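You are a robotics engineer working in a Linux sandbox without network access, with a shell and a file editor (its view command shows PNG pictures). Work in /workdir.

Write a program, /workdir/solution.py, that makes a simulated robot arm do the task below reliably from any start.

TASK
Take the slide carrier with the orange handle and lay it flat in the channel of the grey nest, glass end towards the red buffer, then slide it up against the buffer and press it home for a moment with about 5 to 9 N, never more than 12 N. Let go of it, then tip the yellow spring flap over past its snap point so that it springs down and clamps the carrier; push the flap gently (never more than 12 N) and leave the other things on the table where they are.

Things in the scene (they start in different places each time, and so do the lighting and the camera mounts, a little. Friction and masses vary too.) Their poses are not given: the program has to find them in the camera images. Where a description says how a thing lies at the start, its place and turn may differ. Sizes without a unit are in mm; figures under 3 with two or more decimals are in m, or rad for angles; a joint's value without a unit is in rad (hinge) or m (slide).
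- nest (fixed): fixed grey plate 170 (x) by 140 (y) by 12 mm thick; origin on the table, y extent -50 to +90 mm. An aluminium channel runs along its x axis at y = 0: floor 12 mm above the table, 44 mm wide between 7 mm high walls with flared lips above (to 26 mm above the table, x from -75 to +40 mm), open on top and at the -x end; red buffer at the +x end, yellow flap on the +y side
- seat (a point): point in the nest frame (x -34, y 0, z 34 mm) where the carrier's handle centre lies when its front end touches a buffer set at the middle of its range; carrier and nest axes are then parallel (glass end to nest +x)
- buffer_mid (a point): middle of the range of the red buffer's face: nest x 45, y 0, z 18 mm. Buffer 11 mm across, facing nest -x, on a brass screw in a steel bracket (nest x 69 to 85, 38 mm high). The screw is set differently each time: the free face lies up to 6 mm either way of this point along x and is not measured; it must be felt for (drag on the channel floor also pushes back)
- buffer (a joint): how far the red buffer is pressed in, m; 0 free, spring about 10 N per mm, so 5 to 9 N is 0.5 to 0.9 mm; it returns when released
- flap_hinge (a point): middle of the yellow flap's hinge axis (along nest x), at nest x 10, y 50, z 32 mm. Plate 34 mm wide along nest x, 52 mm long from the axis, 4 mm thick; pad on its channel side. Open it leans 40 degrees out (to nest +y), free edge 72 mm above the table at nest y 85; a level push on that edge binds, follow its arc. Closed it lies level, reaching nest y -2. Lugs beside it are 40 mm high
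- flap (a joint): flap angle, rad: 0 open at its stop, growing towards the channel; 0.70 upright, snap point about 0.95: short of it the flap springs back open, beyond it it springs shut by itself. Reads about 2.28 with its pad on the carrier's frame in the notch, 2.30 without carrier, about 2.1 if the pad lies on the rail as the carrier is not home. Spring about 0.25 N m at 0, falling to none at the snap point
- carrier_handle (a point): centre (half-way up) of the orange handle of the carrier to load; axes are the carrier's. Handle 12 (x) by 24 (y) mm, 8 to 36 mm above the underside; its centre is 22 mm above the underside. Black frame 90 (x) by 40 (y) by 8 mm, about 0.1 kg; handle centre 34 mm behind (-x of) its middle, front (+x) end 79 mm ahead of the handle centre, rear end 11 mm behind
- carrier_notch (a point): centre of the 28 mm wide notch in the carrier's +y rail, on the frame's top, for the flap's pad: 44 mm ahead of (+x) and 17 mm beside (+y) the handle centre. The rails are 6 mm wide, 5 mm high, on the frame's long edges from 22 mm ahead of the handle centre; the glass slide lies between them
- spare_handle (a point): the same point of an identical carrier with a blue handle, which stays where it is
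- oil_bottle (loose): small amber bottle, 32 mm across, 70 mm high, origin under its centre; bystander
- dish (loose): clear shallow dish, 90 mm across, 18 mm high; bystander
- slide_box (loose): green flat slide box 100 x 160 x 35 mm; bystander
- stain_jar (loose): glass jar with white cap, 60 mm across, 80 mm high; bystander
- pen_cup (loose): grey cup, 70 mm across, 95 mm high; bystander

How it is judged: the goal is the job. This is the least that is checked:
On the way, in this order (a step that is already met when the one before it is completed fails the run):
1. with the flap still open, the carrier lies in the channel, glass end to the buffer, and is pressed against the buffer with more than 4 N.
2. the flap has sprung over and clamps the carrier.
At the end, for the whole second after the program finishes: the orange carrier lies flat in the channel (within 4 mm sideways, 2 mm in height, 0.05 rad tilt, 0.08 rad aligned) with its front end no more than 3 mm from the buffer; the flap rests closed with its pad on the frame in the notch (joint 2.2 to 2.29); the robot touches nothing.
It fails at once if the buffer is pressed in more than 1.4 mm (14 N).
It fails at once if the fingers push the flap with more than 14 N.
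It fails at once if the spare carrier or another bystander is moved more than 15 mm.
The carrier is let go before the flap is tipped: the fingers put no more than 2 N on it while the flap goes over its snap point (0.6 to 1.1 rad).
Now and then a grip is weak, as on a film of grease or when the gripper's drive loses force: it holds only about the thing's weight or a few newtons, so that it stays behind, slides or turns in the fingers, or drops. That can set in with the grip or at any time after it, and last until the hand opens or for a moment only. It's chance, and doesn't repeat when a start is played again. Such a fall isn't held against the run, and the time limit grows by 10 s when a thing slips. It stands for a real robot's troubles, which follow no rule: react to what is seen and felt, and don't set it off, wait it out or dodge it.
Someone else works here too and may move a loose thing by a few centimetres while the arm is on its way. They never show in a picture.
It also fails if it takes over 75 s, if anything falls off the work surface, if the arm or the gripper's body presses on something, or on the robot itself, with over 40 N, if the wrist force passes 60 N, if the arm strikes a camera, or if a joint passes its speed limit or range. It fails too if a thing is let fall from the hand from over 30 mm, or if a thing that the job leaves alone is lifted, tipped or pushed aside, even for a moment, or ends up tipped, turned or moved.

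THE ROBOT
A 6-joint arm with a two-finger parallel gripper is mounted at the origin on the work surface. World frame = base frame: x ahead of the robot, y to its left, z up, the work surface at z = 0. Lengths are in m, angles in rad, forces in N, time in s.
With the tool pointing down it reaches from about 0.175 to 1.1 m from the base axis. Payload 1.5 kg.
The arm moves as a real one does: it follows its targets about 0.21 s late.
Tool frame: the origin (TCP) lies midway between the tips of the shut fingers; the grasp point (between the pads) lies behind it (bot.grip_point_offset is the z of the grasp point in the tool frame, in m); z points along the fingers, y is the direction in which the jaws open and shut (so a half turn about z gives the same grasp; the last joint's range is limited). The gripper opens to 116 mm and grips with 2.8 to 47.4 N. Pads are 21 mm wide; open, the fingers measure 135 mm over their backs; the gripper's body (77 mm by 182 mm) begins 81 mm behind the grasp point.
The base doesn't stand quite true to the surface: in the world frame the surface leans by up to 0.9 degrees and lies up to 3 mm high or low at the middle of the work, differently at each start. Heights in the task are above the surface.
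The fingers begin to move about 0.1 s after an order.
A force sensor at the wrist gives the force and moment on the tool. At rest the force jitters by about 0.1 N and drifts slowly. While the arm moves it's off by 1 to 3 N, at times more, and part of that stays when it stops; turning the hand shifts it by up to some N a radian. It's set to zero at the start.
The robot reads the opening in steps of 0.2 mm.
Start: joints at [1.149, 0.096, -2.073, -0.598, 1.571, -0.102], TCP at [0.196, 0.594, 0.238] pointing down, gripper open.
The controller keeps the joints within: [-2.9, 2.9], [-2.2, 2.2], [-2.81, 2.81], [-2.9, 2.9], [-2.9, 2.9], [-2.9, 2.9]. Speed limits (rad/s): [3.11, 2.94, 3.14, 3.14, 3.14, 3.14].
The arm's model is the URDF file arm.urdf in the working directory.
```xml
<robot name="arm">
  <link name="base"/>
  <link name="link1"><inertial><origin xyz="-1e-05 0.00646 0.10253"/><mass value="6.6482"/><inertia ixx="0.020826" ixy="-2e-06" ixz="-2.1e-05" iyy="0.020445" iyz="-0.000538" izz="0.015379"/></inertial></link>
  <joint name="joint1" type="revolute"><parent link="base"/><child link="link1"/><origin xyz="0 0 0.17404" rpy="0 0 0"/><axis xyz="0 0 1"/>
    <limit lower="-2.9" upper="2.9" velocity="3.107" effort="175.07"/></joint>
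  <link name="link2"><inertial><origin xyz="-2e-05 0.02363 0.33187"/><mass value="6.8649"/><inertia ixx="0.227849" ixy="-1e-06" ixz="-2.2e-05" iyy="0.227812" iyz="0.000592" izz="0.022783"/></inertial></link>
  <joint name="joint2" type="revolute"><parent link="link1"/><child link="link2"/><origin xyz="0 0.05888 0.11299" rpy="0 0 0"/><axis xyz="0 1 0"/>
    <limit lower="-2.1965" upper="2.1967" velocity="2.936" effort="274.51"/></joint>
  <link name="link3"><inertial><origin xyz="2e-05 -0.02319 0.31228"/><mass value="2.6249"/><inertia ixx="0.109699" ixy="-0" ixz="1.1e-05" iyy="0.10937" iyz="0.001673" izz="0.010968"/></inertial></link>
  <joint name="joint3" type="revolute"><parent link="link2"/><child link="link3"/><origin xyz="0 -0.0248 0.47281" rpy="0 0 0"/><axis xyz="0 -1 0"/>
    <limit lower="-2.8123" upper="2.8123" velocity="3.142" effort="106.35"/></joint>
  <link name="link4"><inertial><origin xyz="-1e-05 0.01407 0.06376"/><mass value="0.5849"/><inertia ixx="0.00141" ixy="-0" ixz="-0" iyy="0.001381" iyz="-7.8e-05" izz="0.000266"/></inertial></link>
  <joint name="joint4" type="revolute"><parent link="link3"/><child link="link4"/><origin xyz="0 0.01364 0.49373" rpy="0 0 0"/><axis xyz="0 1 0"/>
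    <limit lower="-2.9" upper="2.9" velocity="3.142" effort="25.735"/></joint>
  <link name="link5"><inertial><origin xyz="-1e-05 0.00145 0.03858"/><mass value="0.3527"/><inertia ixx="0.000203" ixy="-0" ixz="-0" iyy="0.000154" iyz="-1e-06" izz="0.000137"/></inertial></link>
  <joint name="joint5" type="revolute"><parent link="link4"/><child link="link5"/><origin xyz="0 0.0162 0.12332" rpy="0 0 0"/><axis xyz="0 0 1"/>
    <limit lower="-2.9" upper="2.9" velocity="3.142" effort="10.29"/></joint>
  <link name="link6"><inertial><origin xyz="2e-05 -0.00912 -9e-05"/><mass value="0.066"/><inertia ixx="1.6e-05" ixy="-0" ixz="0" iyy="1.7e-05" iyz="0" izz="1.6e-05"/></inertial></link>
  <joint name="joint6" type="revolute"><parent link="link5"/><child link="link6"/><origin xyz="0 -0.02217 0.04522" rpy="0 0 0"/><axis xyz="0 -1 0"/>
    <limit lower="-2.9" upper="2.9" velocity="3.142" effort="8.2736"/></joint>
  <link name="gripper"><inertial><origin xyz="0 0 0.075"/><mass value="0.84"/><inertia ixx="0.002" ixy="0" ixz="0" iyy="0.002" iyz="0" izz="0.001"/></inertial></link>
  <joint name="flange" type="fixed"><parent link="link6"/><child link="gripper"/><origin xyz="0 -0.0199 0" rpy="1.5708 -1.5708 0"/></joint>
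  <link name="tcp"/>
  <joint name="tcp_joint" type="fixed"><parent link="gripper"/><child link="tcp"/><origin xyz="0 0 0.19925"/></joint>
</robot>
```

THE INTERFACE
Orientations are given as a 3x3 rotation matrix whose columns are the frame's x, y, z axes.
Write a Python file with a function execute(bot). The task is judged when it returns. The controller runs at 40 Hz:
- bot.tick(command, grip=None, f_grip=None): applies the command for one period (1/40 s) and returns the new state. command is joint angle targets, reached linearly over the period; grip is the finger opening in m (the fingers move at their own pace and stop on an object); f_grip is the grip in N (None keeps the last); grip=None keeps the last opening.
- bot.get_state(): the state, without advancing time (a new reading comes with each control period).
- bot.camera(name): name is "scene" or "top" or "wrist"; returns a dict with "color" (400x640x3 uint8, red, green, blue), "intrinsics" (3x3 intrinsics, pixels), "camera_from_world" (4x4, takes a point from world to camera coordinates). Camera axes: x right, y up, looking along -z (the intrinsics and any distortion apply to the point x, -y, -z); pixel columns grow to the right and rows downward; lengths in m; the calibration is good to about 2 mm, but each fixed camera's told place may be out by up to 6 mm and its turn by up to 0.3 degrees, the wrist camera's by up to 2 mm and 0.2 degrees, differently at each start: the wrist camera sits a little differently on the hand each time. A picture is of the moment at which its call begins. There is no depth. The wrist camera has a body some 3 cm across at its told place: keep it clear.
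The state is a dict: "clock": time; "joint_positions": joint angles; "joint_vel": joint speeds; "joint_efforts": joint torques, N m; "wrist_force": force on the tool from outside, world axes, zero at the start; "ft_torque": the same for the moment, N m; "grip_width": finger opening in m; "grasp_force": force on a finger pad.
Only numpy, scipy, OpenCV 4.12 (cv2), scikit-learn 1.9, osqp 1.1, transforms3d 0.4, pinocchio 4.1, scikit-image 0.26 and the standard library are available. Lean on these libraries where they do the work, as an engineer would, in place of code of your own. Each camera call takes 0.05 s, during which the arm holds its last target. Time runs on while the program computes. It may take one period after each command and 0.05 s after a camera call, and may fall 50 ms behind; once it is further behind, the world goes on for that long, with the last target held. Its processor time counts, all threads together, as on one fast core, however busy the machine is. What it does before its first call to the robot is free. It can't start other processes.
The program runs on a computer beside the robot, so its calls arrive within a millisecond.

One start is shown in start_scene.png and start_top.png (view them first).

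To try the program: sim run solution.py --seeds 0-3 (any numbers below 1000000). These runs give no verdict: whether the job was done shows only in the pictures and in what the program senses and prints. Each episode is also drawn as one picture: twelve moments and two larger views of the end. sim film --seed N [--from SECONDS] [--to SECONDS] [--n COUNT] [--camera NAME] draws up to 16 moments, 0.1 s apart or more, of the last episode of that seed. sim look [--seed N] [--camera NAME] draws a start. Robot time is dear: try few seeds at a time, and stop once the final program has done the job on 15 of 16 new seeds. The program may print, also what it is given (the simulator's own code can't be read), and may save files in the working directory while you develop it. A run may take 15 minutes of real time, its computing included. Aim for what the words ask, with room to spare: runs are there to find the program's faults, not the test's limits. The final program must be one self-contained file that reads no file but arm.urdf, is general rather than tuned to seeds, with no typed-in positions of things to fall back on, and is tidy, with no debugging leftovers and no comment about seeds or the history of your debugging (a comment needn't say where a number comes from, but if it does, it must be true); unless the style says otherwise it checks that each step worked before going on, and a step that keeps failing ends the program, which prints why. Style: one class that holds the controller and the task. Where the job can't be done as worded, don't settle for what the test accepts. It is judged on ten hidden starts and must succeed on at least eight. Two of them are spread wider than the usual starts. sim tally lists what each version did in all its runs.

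View /workdir/start_scene.png

View /workdir/start_top.png

```bash
cd /workdir; ls -la; sim --help; sim run --help; sim look --help; sim film --help; nproc
```

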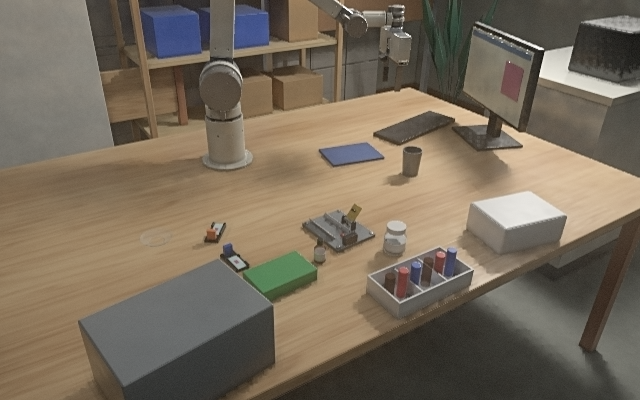

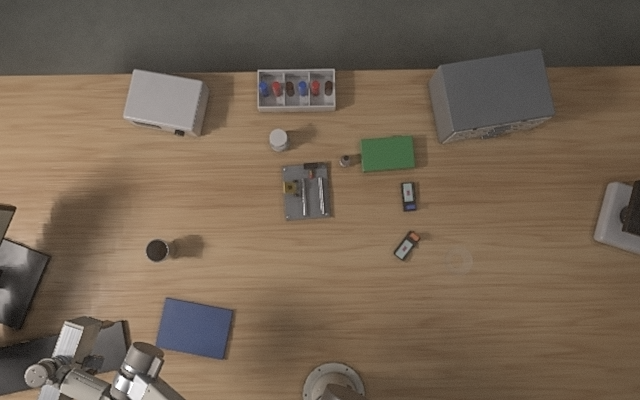

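```text
total 676
drwxr-xr-x  3 agent agent   4096 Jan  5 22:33 .
drwxr-xr-x 23 root  root    4096 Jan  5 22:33 ..
-rw-r--r--  1 agent agent   3054 Jan  1  1970 arm.urdf
drwxr-xr-x  2 agent agent   4096 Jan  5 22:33 pics
-rw-r--r--  1 agent agent 344059 Jan  1  1970 start_scene.png
-rw-r--r--  1 agent agent 328563 Jan  1  1970 start_top.png
usage: sim [-h] {run,look,film,tally} ...

positional arguments:
  {run,look,film,tally}

options:
  -h, --help            show this help message and exit
usage: sim run [-h] [--seeds SEEDS] [--film] program

positional arguments:
  program

options:
  -h, --help     show this help message and exit
  --seeds SEEDS
  --film
usage: sim look [-h] [--seed SEED] [--camera CAMERA]

options:
  -h, --help       show this help message and exit
  --seed SEED
  --camera CAMERA
usage: sim film [-h] [--seed SEED] [--from START] [--to STOP] [--n N]
                [--camera CAMERA]

options:
  -h, --help       show this help message and exit
  --seed SEED
  --from START
  --to STOP
  --n N
  --camera CAMERA
4
```

```bash
cd /workdir; for s in 0 1 2 3 4 5 6 7; do sim look --seed $s --camera top; done; sim look --seed 0 --camera wrist; ls pics; python -V; python -c "import cv2, pinocchio, matplotlib"
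```

```text
picture: /workdir/pics/look_1.png
picture: /workdir/pics/look_2.png
picture: /workdir/pics/look_3.png
picture: /workdir/pics/look_4.png
picture: /workdir/pics/look_5.png
picture: /workdir/pics/look_6.png
picture: /workdir/pics/look_7.png
picture: /workdir/pics/look_8.png
picture: /workdir/pics/look_9.png
look_1.png
look_2.png
look_3.png
look_4.png
look_5.png
look_6.png
look_7.png
look_8.png
look_9.png
Python 3.13.15
Traceback (most recent call last):
  File "<string>", line 1, in <module>
    import cv2, pinocchio, matplotlib
ModuleNotFoundError: No module named 'matplotlib'
```

```bash
cd /workdir; python -c "
import cv2,numpy as np
I=[cv2.imread(f'pics/look_{i}.png') for i in range(1,10)]
print(I[0].shape)
cv2.imwrite('m.png',np.vstack([np.hstack(I[i:i+3]) for i in (0,3,6)]))"
```

View /workdir/m.png

```text
(400, 640, 3)
```

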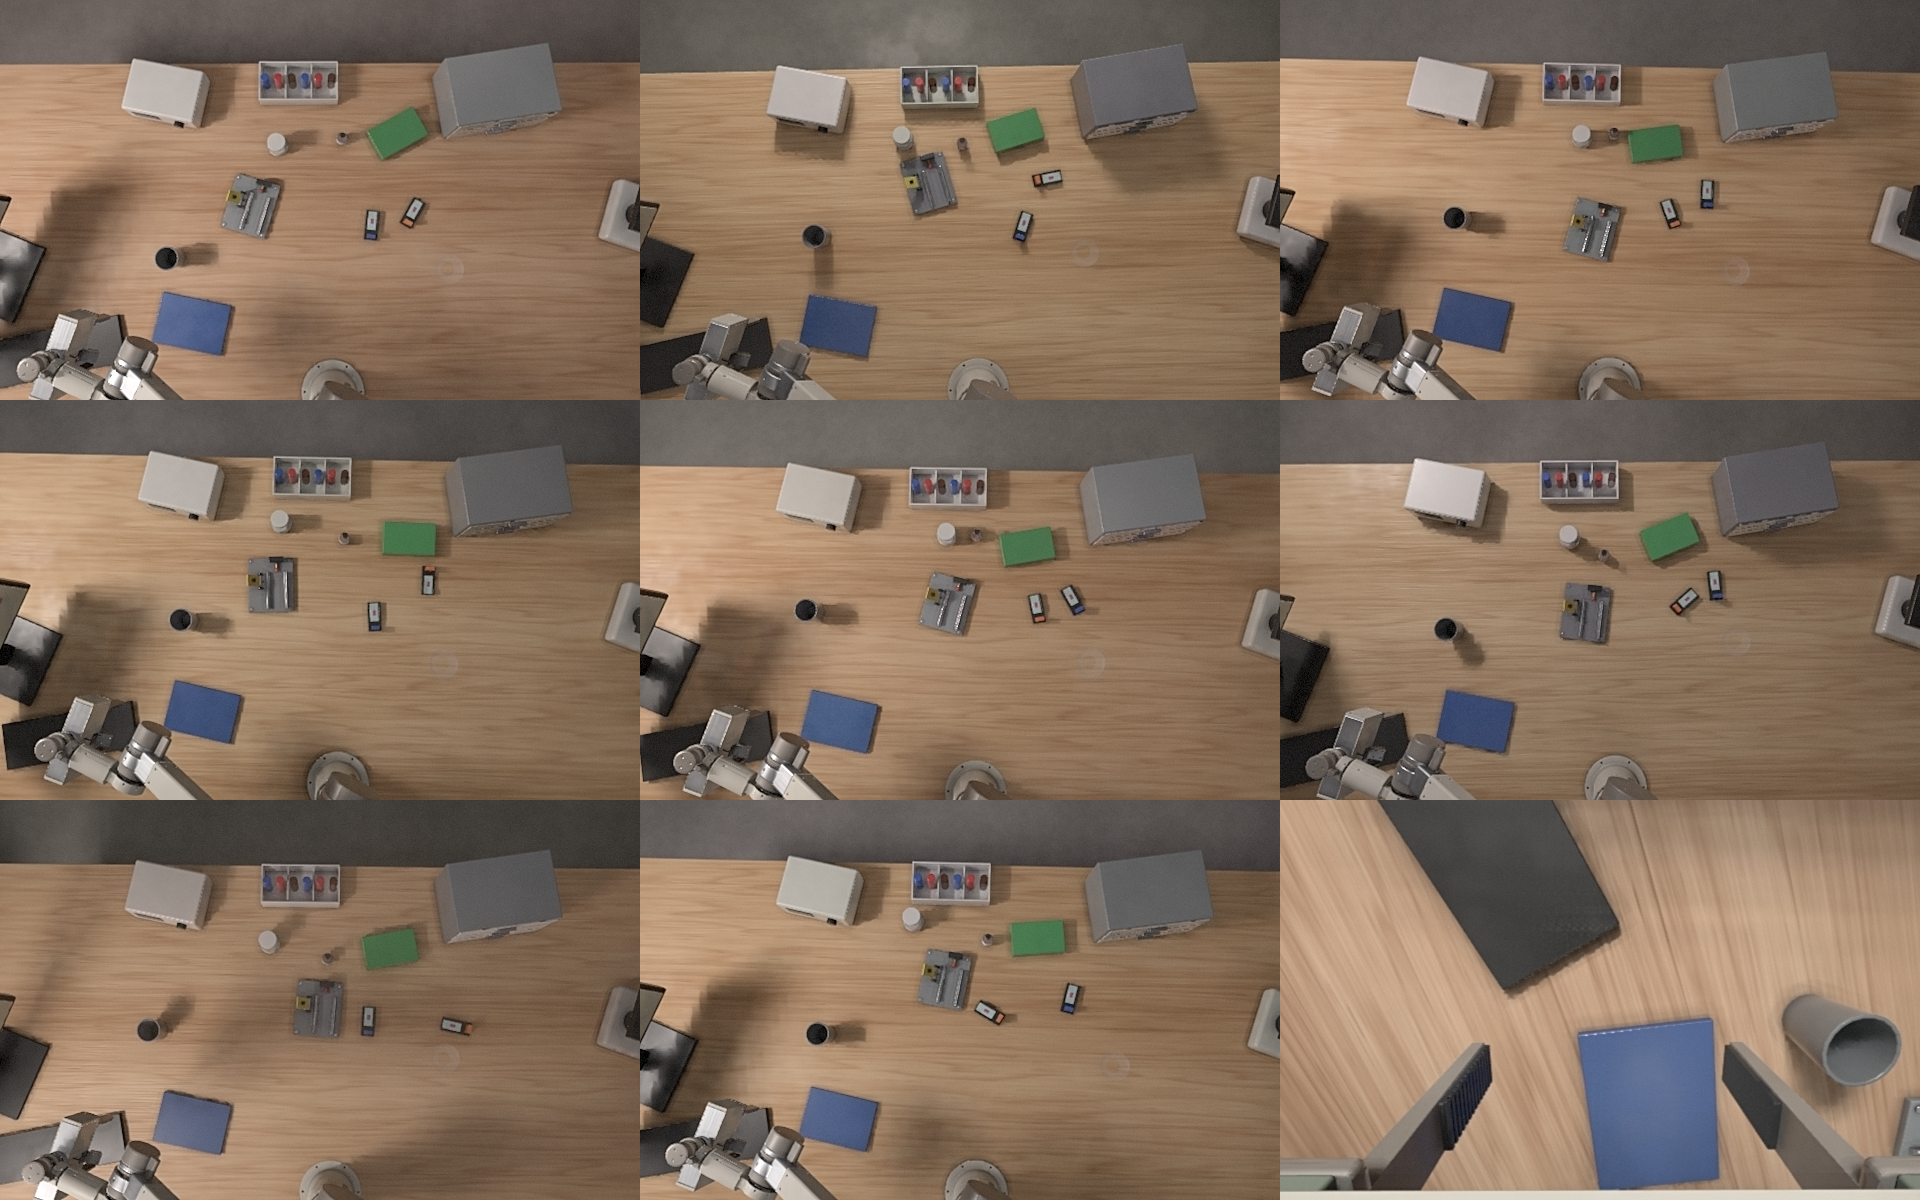

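```bash
cd /workdir; mkdir -p d; cat > p0.py <<'E'
import numpy as np, pinocchio as pin, pickle, time
np.set_printoptions(precision=4,suppress=True)
def execute(bot):
    m=pin.buildModelFromUrdf('arm.urdf');d=m.createData()
    s=bot.get_state();print(s,bot.grip_point_offset,[a for a in dir(bot) if a[0]!='_'])
    pin.framesForwardKinematics(m,d,np.array(s['joint_positions']));T=d.oMf[m.getFrameId('tcp')].homogeneous
    print(T);o={}
    for n in ('top','scene','wrist'):
        c=bot.camera(n);o[n]=c;print(n,{k:v for k,v in c.items() if k!='color'});print(np.linalg.inv(c['camera_from_world']))
    print(np.linalg.inv(T)@np.linalg.inv(c['camera_from_world']))
    pickle.dump(o,open('d/s0.pkl','wb'))
E
sim run p0.py --seeds 0; python -c "
import cv2,numpy as np
I=[cv2.resize(cv2.imread(f'pics/look_{i}.png')[120:270,200:500],None,fx=3,fy=3,interpolation=cv2.INTER_CUBIC) for i in (1,2,7,8)]
cv2.imwrite('m.png',np.vstack([np.hstack(I[i:i+2]) for i in (0,2)]))"
```

View /workdir/m.png

```text
seed 0: ran (1.45 s)
  peaks (forces smoothed over 0.04 s; joint_speed as a share of its limit): {'wrist_N': 0.02, 'joint_speed': 0.0}
  printed:
    {'clock': 0.0, 'joint_positions': array([ 1.1495,  0.096 , -2.0738, -0.5975,  1.5708, -0.1025]), 'joint_vel': array([ 0.0004, -0.0002, -0.001 ,  0.0004, -0.0009, -0.0001]), 'joint_efforts': array([ -0.0173, -20.8144,  16.2969,  -2.3698,  -0.0088,   0.0062]), 'wrist_force': array([0., 0., 0.]), 'ft_torque': array([-0.    , -0.0006,  0.0004]), 'grasp_force': 0.0, 'grip_width': 0.116025} -0.0115 ['IKError', 'camera', 'get_state', 'grip_point_offset', 'tick']
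    [[ 0.3134  0.9496 -0.0007  0.1957]
     [ 0.9496 -0.3134 -0.0014  0.5931]
     [-0.0016 -0.0002 -1.      0.2377]
     [ 0.      0.      0.      1.    ]]
    top {'intrinsics': array([[474.1131,   0.    , 319.1326],
           [  0.    , 474.1131, 199.1691],
           [  0.    ,   0.    ,   1.    ]]), 'camera_from_world': array([[-0.0073, -0.9999, -0.007 ,  0.0432],
           [ 0.9956, -0.008 ,  0.0931, -0.5724],
           [-0.0932, -0.0063,  0.9956, -1.4079],
           [ 0.    ,  0.    ,  0.    ,  1.    ]])}
    [[-0.0073  0.9956 -0.0932  0.4391]
     [-0.9999 -0.008  -0.0063  0.0299]
     [-0.007   0.0931  0.9956  1.4553]
     [ 0.      0.      0.      1.    ]]
    scene {'intrinsics': array([[511.8979,   0.    , 319.5301],
           [  0.    , 511.8979, 203.1893],
           [  0.    ,   0.    ,   1.    ]]), 'camera_from_world': array([[ 0.5624,  0.8268,  0.0101, -0.3596],
           [-0.4348,  0.2853,  0.8541,  0.1818],
           [ 0.7033, -0.4847,  0.52  , -1.8686],
           [ 0.    ,  0.    ,  0.    ,  1.    ]])}
    [[ 0.5624 -0.4348  0.7033  1.5956]
     [ 0.8268  0.2853 -0.4847 -0.6603]
     [ 0.0101  0.8541  0.52    0.82  ]
     [ 0.      0.      0.      1.    ]]
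    wrist {'intrinsics': array([[385.3169,   0.    , 319.9832],
           [  0.    , 385.3169, 201.2999],
           [  0.    ,   0.    ,   1.    ]]), 'camera_from_world': array([[ 0.9497, -0.313 , -0.0012,  0.0033],
           [ 0.3014,  0.9155, -0.2665, -0.5682],
           [ 0.0845,  0.2527,  0.9638, -0.5896],
           [ 0.    ,  0.    ,  0.    ,  1.    ]])}
    [[ 0.9497  0.3014  0.0845  0.218 ]
     [-0.313   0.9155  0.2527  0.6702]
     [-0.0012 -0.2665  0.9638  0.4168]
     [ 0.      0.      0.      1.    ]]
    [[ 0.0004  0.9643  0.265   0.0799]
     [ 1.     -0.0007  0.0009 -0.0031]
     [ 0.001   0.265  -0.9643 -0.1793]
     [ 0.      0.      0.      1.    ]]
1 run
```

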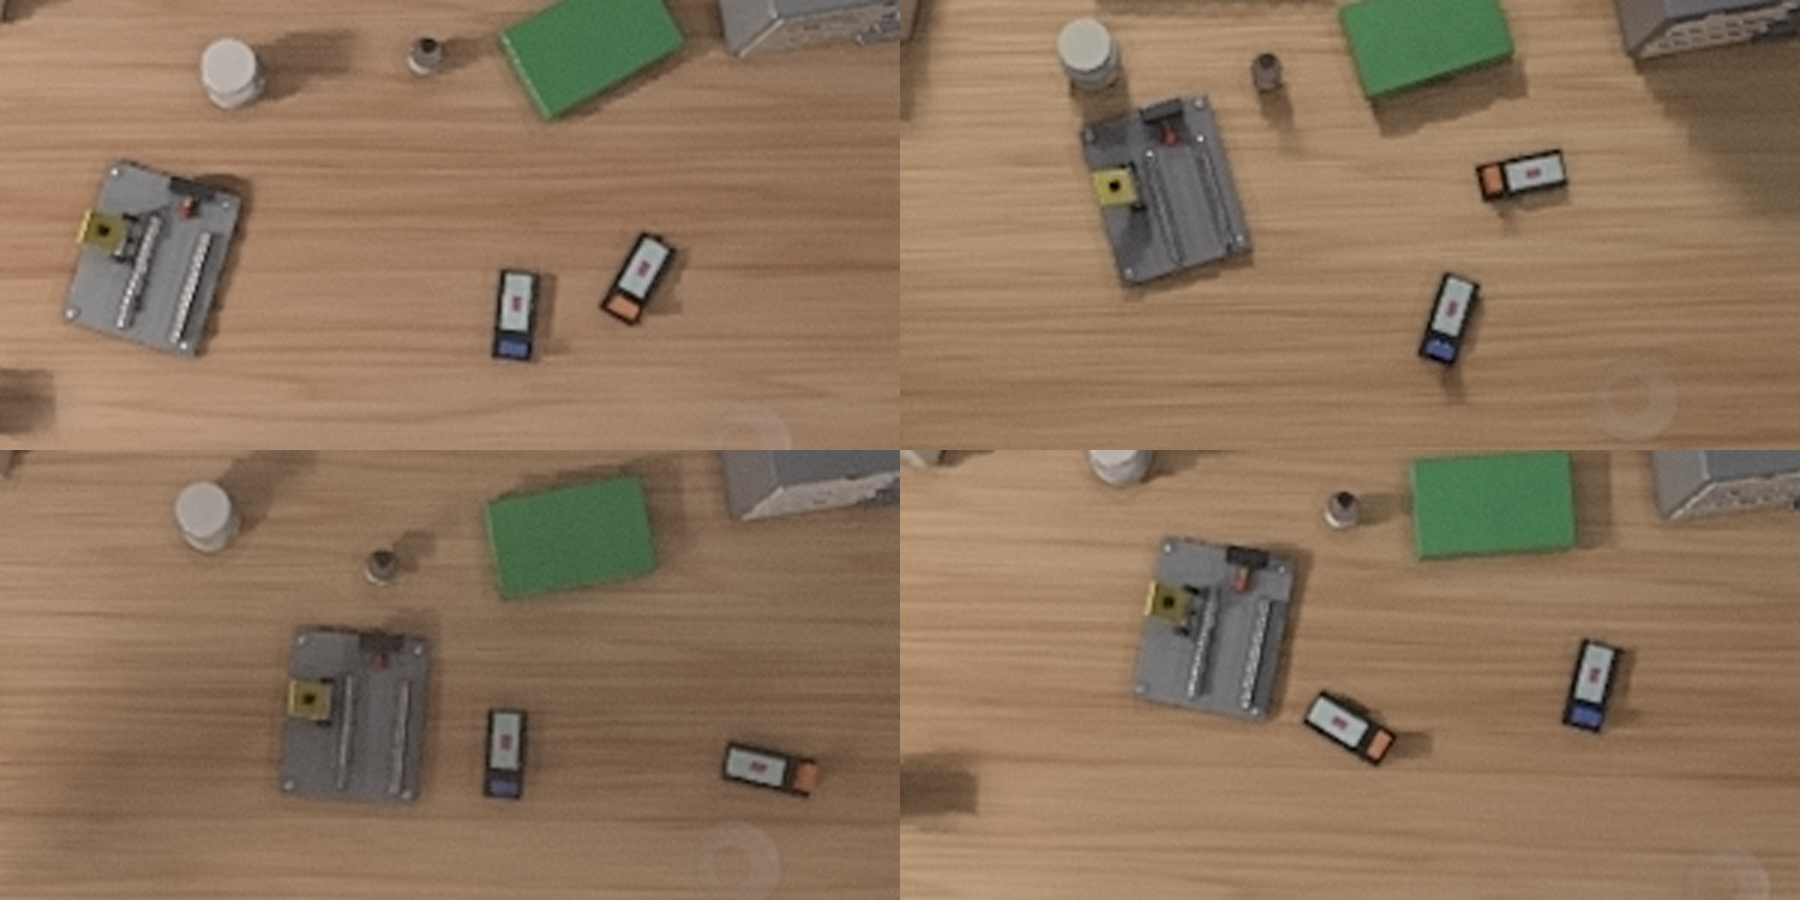

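```bash
cd /workdir; cat > p1.py <<'E'
import numpy as np, pinocchio as pin, pickle, cv2
np.set_printoptions(precision=4,suppress=True,linewidth=150)
m=pin.buildModelFromUrdf('arm.urdf');d=m.createData();F=m.getFrameId('tcp')
def fk(q):
    pin.framesForwardKinematics(m,d,q);return d.oMf[F].copy()
def ik(p,q):
    c,s=np.cos(p[3]),np.sin(p[3]);G=pin.SE3(np.array([[c,s,0],[s,-c,0],[0,0,-1.]]),np.array(p[:3]))
    for i in range(5):
        e=pin.log6(fk(q).actInv(G)).vector;q=q+np.linalg.solve(pin.computeFrameJacobian(m,d,q,F),e)
    return q
def bp(c,u,v,z):
    T=np.linalg.inv(c['camera_from_world']);r=T[:3,:3]@(np.linalg.inv(c['intrinsics'])@[u,v,1]*[1,-1,-1]);return T[:3,3]+r*(z-T[2,3])/r[2]
def execute(bot):
    q=bot.get_state()['joint_positions'];T=fk(q);cur=np.r_[T.translation,np.arctan2(T.rotation[1,0],T.rotation[0,0])]
    top=bot.camera('top');N=bp(top,257,207,.012);C=bp(top,408,221,.036);print(N,C)
    V=[];L=[]
    def go(p,t,g=None,w=.8):
        nonlocal q,cur
        p=np.array(p);n=int(t*40)
        for i in range(n+int(w*40)):
            u=min(1,(i+1)/n);u=u**3*(10-15*u+6*u*u);pp=cur+(p-cur)*u;q=ik(pp,q);s=bot.tick(q,grip=g)
            L.append(np.r_[s['clock'],pp[:3],fk(s['joint_positions']).translation,s['wrist_force'],s['grip_width'],s['grasp_force']])
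        cur=p;c=bot.camera('wrist');c['T']=fk(s['joint_positions']).homogeneous;V.append(c)
        print(q,(c['T'][:3,3]-p[:3])*1e3,s['wrist_force'],(np.linalg.inv(c['T'])@np.linalg.inv(c['camera_from_world']))[:3,3])
    a=-.26
    def rel(P,a,x,y,z,b): return [P[0]+x*np.cos(a)-y*np.sin(a),P[1]+x*np.sin(a)+y*np.cos(a),z,a+b]
    go(rel(N,a,0,0,.12,1.57),2.5)
    go(rel(N,a,-.02,0.02,.10,0),2)
    go(rel(N,a,0,0.02,.10,-1.57),2)
    go(rel(N,a,-.045,0,.07,-1.57),1.5,.012)
    go(rel(N,a,-.045,0,.12,0),2,.0)
    a=-.55
    go(rel(C,a,0,0,.12,0),2,.116)
    go(rel(C,a,0,0,.055,0),1.5,.06)
    go(rel(C,a,0,0,.055,1.57),2,.06)
    go(rel(C,a,0.03,0,.055,1.57),1,.116)
    pickle.dump((V,np.array(L)),open('d/p1.pkl','wb'))
    I=[v['color'][...,::-1] for v in V]
    cv2.imwrite('m.png',np.vstack([np.hstack(I[i:i+3]) for i in (0,3,6)]))
E
sim run p1.py --seeds 0
```

View /workdir/m.png

```text
seed 0: ran (25.55 s, 0.05 s of it while the program computed)
  peaks (forces smoothed over 0.04 s; joint_speed as a share of its limit): {'wrist_N': 0.81, 'joint_speed': 0.47}
  printed:
    [0.5516 0.229  0.012 ] [ 0.5042 -0.2264  0.036 ]
    [ 0.2862  0.2463 -2.2164 -0.8919  1.5708 -1.0238] [-0.0416  0.0392  0.0094] [-0.3184  0.0836 -0.0154] [ 0.0799 -0.0031 -0.1793]
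    [ 0.3329  0.2836 -2.2304 -0.9432  1.5708  0.5929] [0.0388 0.0418 0.0557] [ 4.0978 -5.3498 -0.0348] [ 0.0799 -0.0031 -0.1793]
    [ 0.3145  0.3078 -2.1947 -0.9317  1.5708  2.1445] [-0.0242 -0.0462 -0.0797] [-1.7402 -9.7316 -0.0971] [ 0.0799 -0.0031 -0.1793]
    [ 0.3282  0.3045 -2.3102 -1.0439  1.5708  2.1582] [0.0619 0.014  0.1252] [-1.6175 -9.7396  0.1596] [ 0.0799 -0.0031 -0.1793]
    [ 0.3282  0.1865 -2.296  -0.9117  1.5708  0.5882] [-0.0348 -0.0138 -0.0388] [ 3.8747 -5.3317 -0.0407] [ 0.0799 -0.0031 -0.1793]
    [-0.538   0.1698 -2.3173 -0.9163  1.5708  0.012 ] [-0.008   0.0863 -0.0031] [ 3.7425 -6.5903  0.0489] [ 0.0799 -0.0031 -0.1793]
    [-0.538   0.3292 -2.3333 -1.0917  1.5708  0.012 ] [ 0.0121 -0.0039  0.0309] [ 3.4509 -6.7016  0.0201] [ 0.0799 -0.0031 -0.1793]
    [-0.538   0.3292 -2.3333 -1.0917  1.5708 -1.558 ] [-0.0004  0.0069 -0.0019] [ 1.1026 -0.0258 -0.0002] [ 0.0799 -0.0031 -0.1793]
    [-0.5386  0.3694 -2.2652 -1.0638  1.5708 -1.5586] [-0.1161 -0.1969  0.0027] [ 0.9824 -0.2191  0.05  ] [ 0.0799 -0.0031 -0.1793]
seed 0 drawn, picture: /workdir/pics/film_2_0.png
1 run
```

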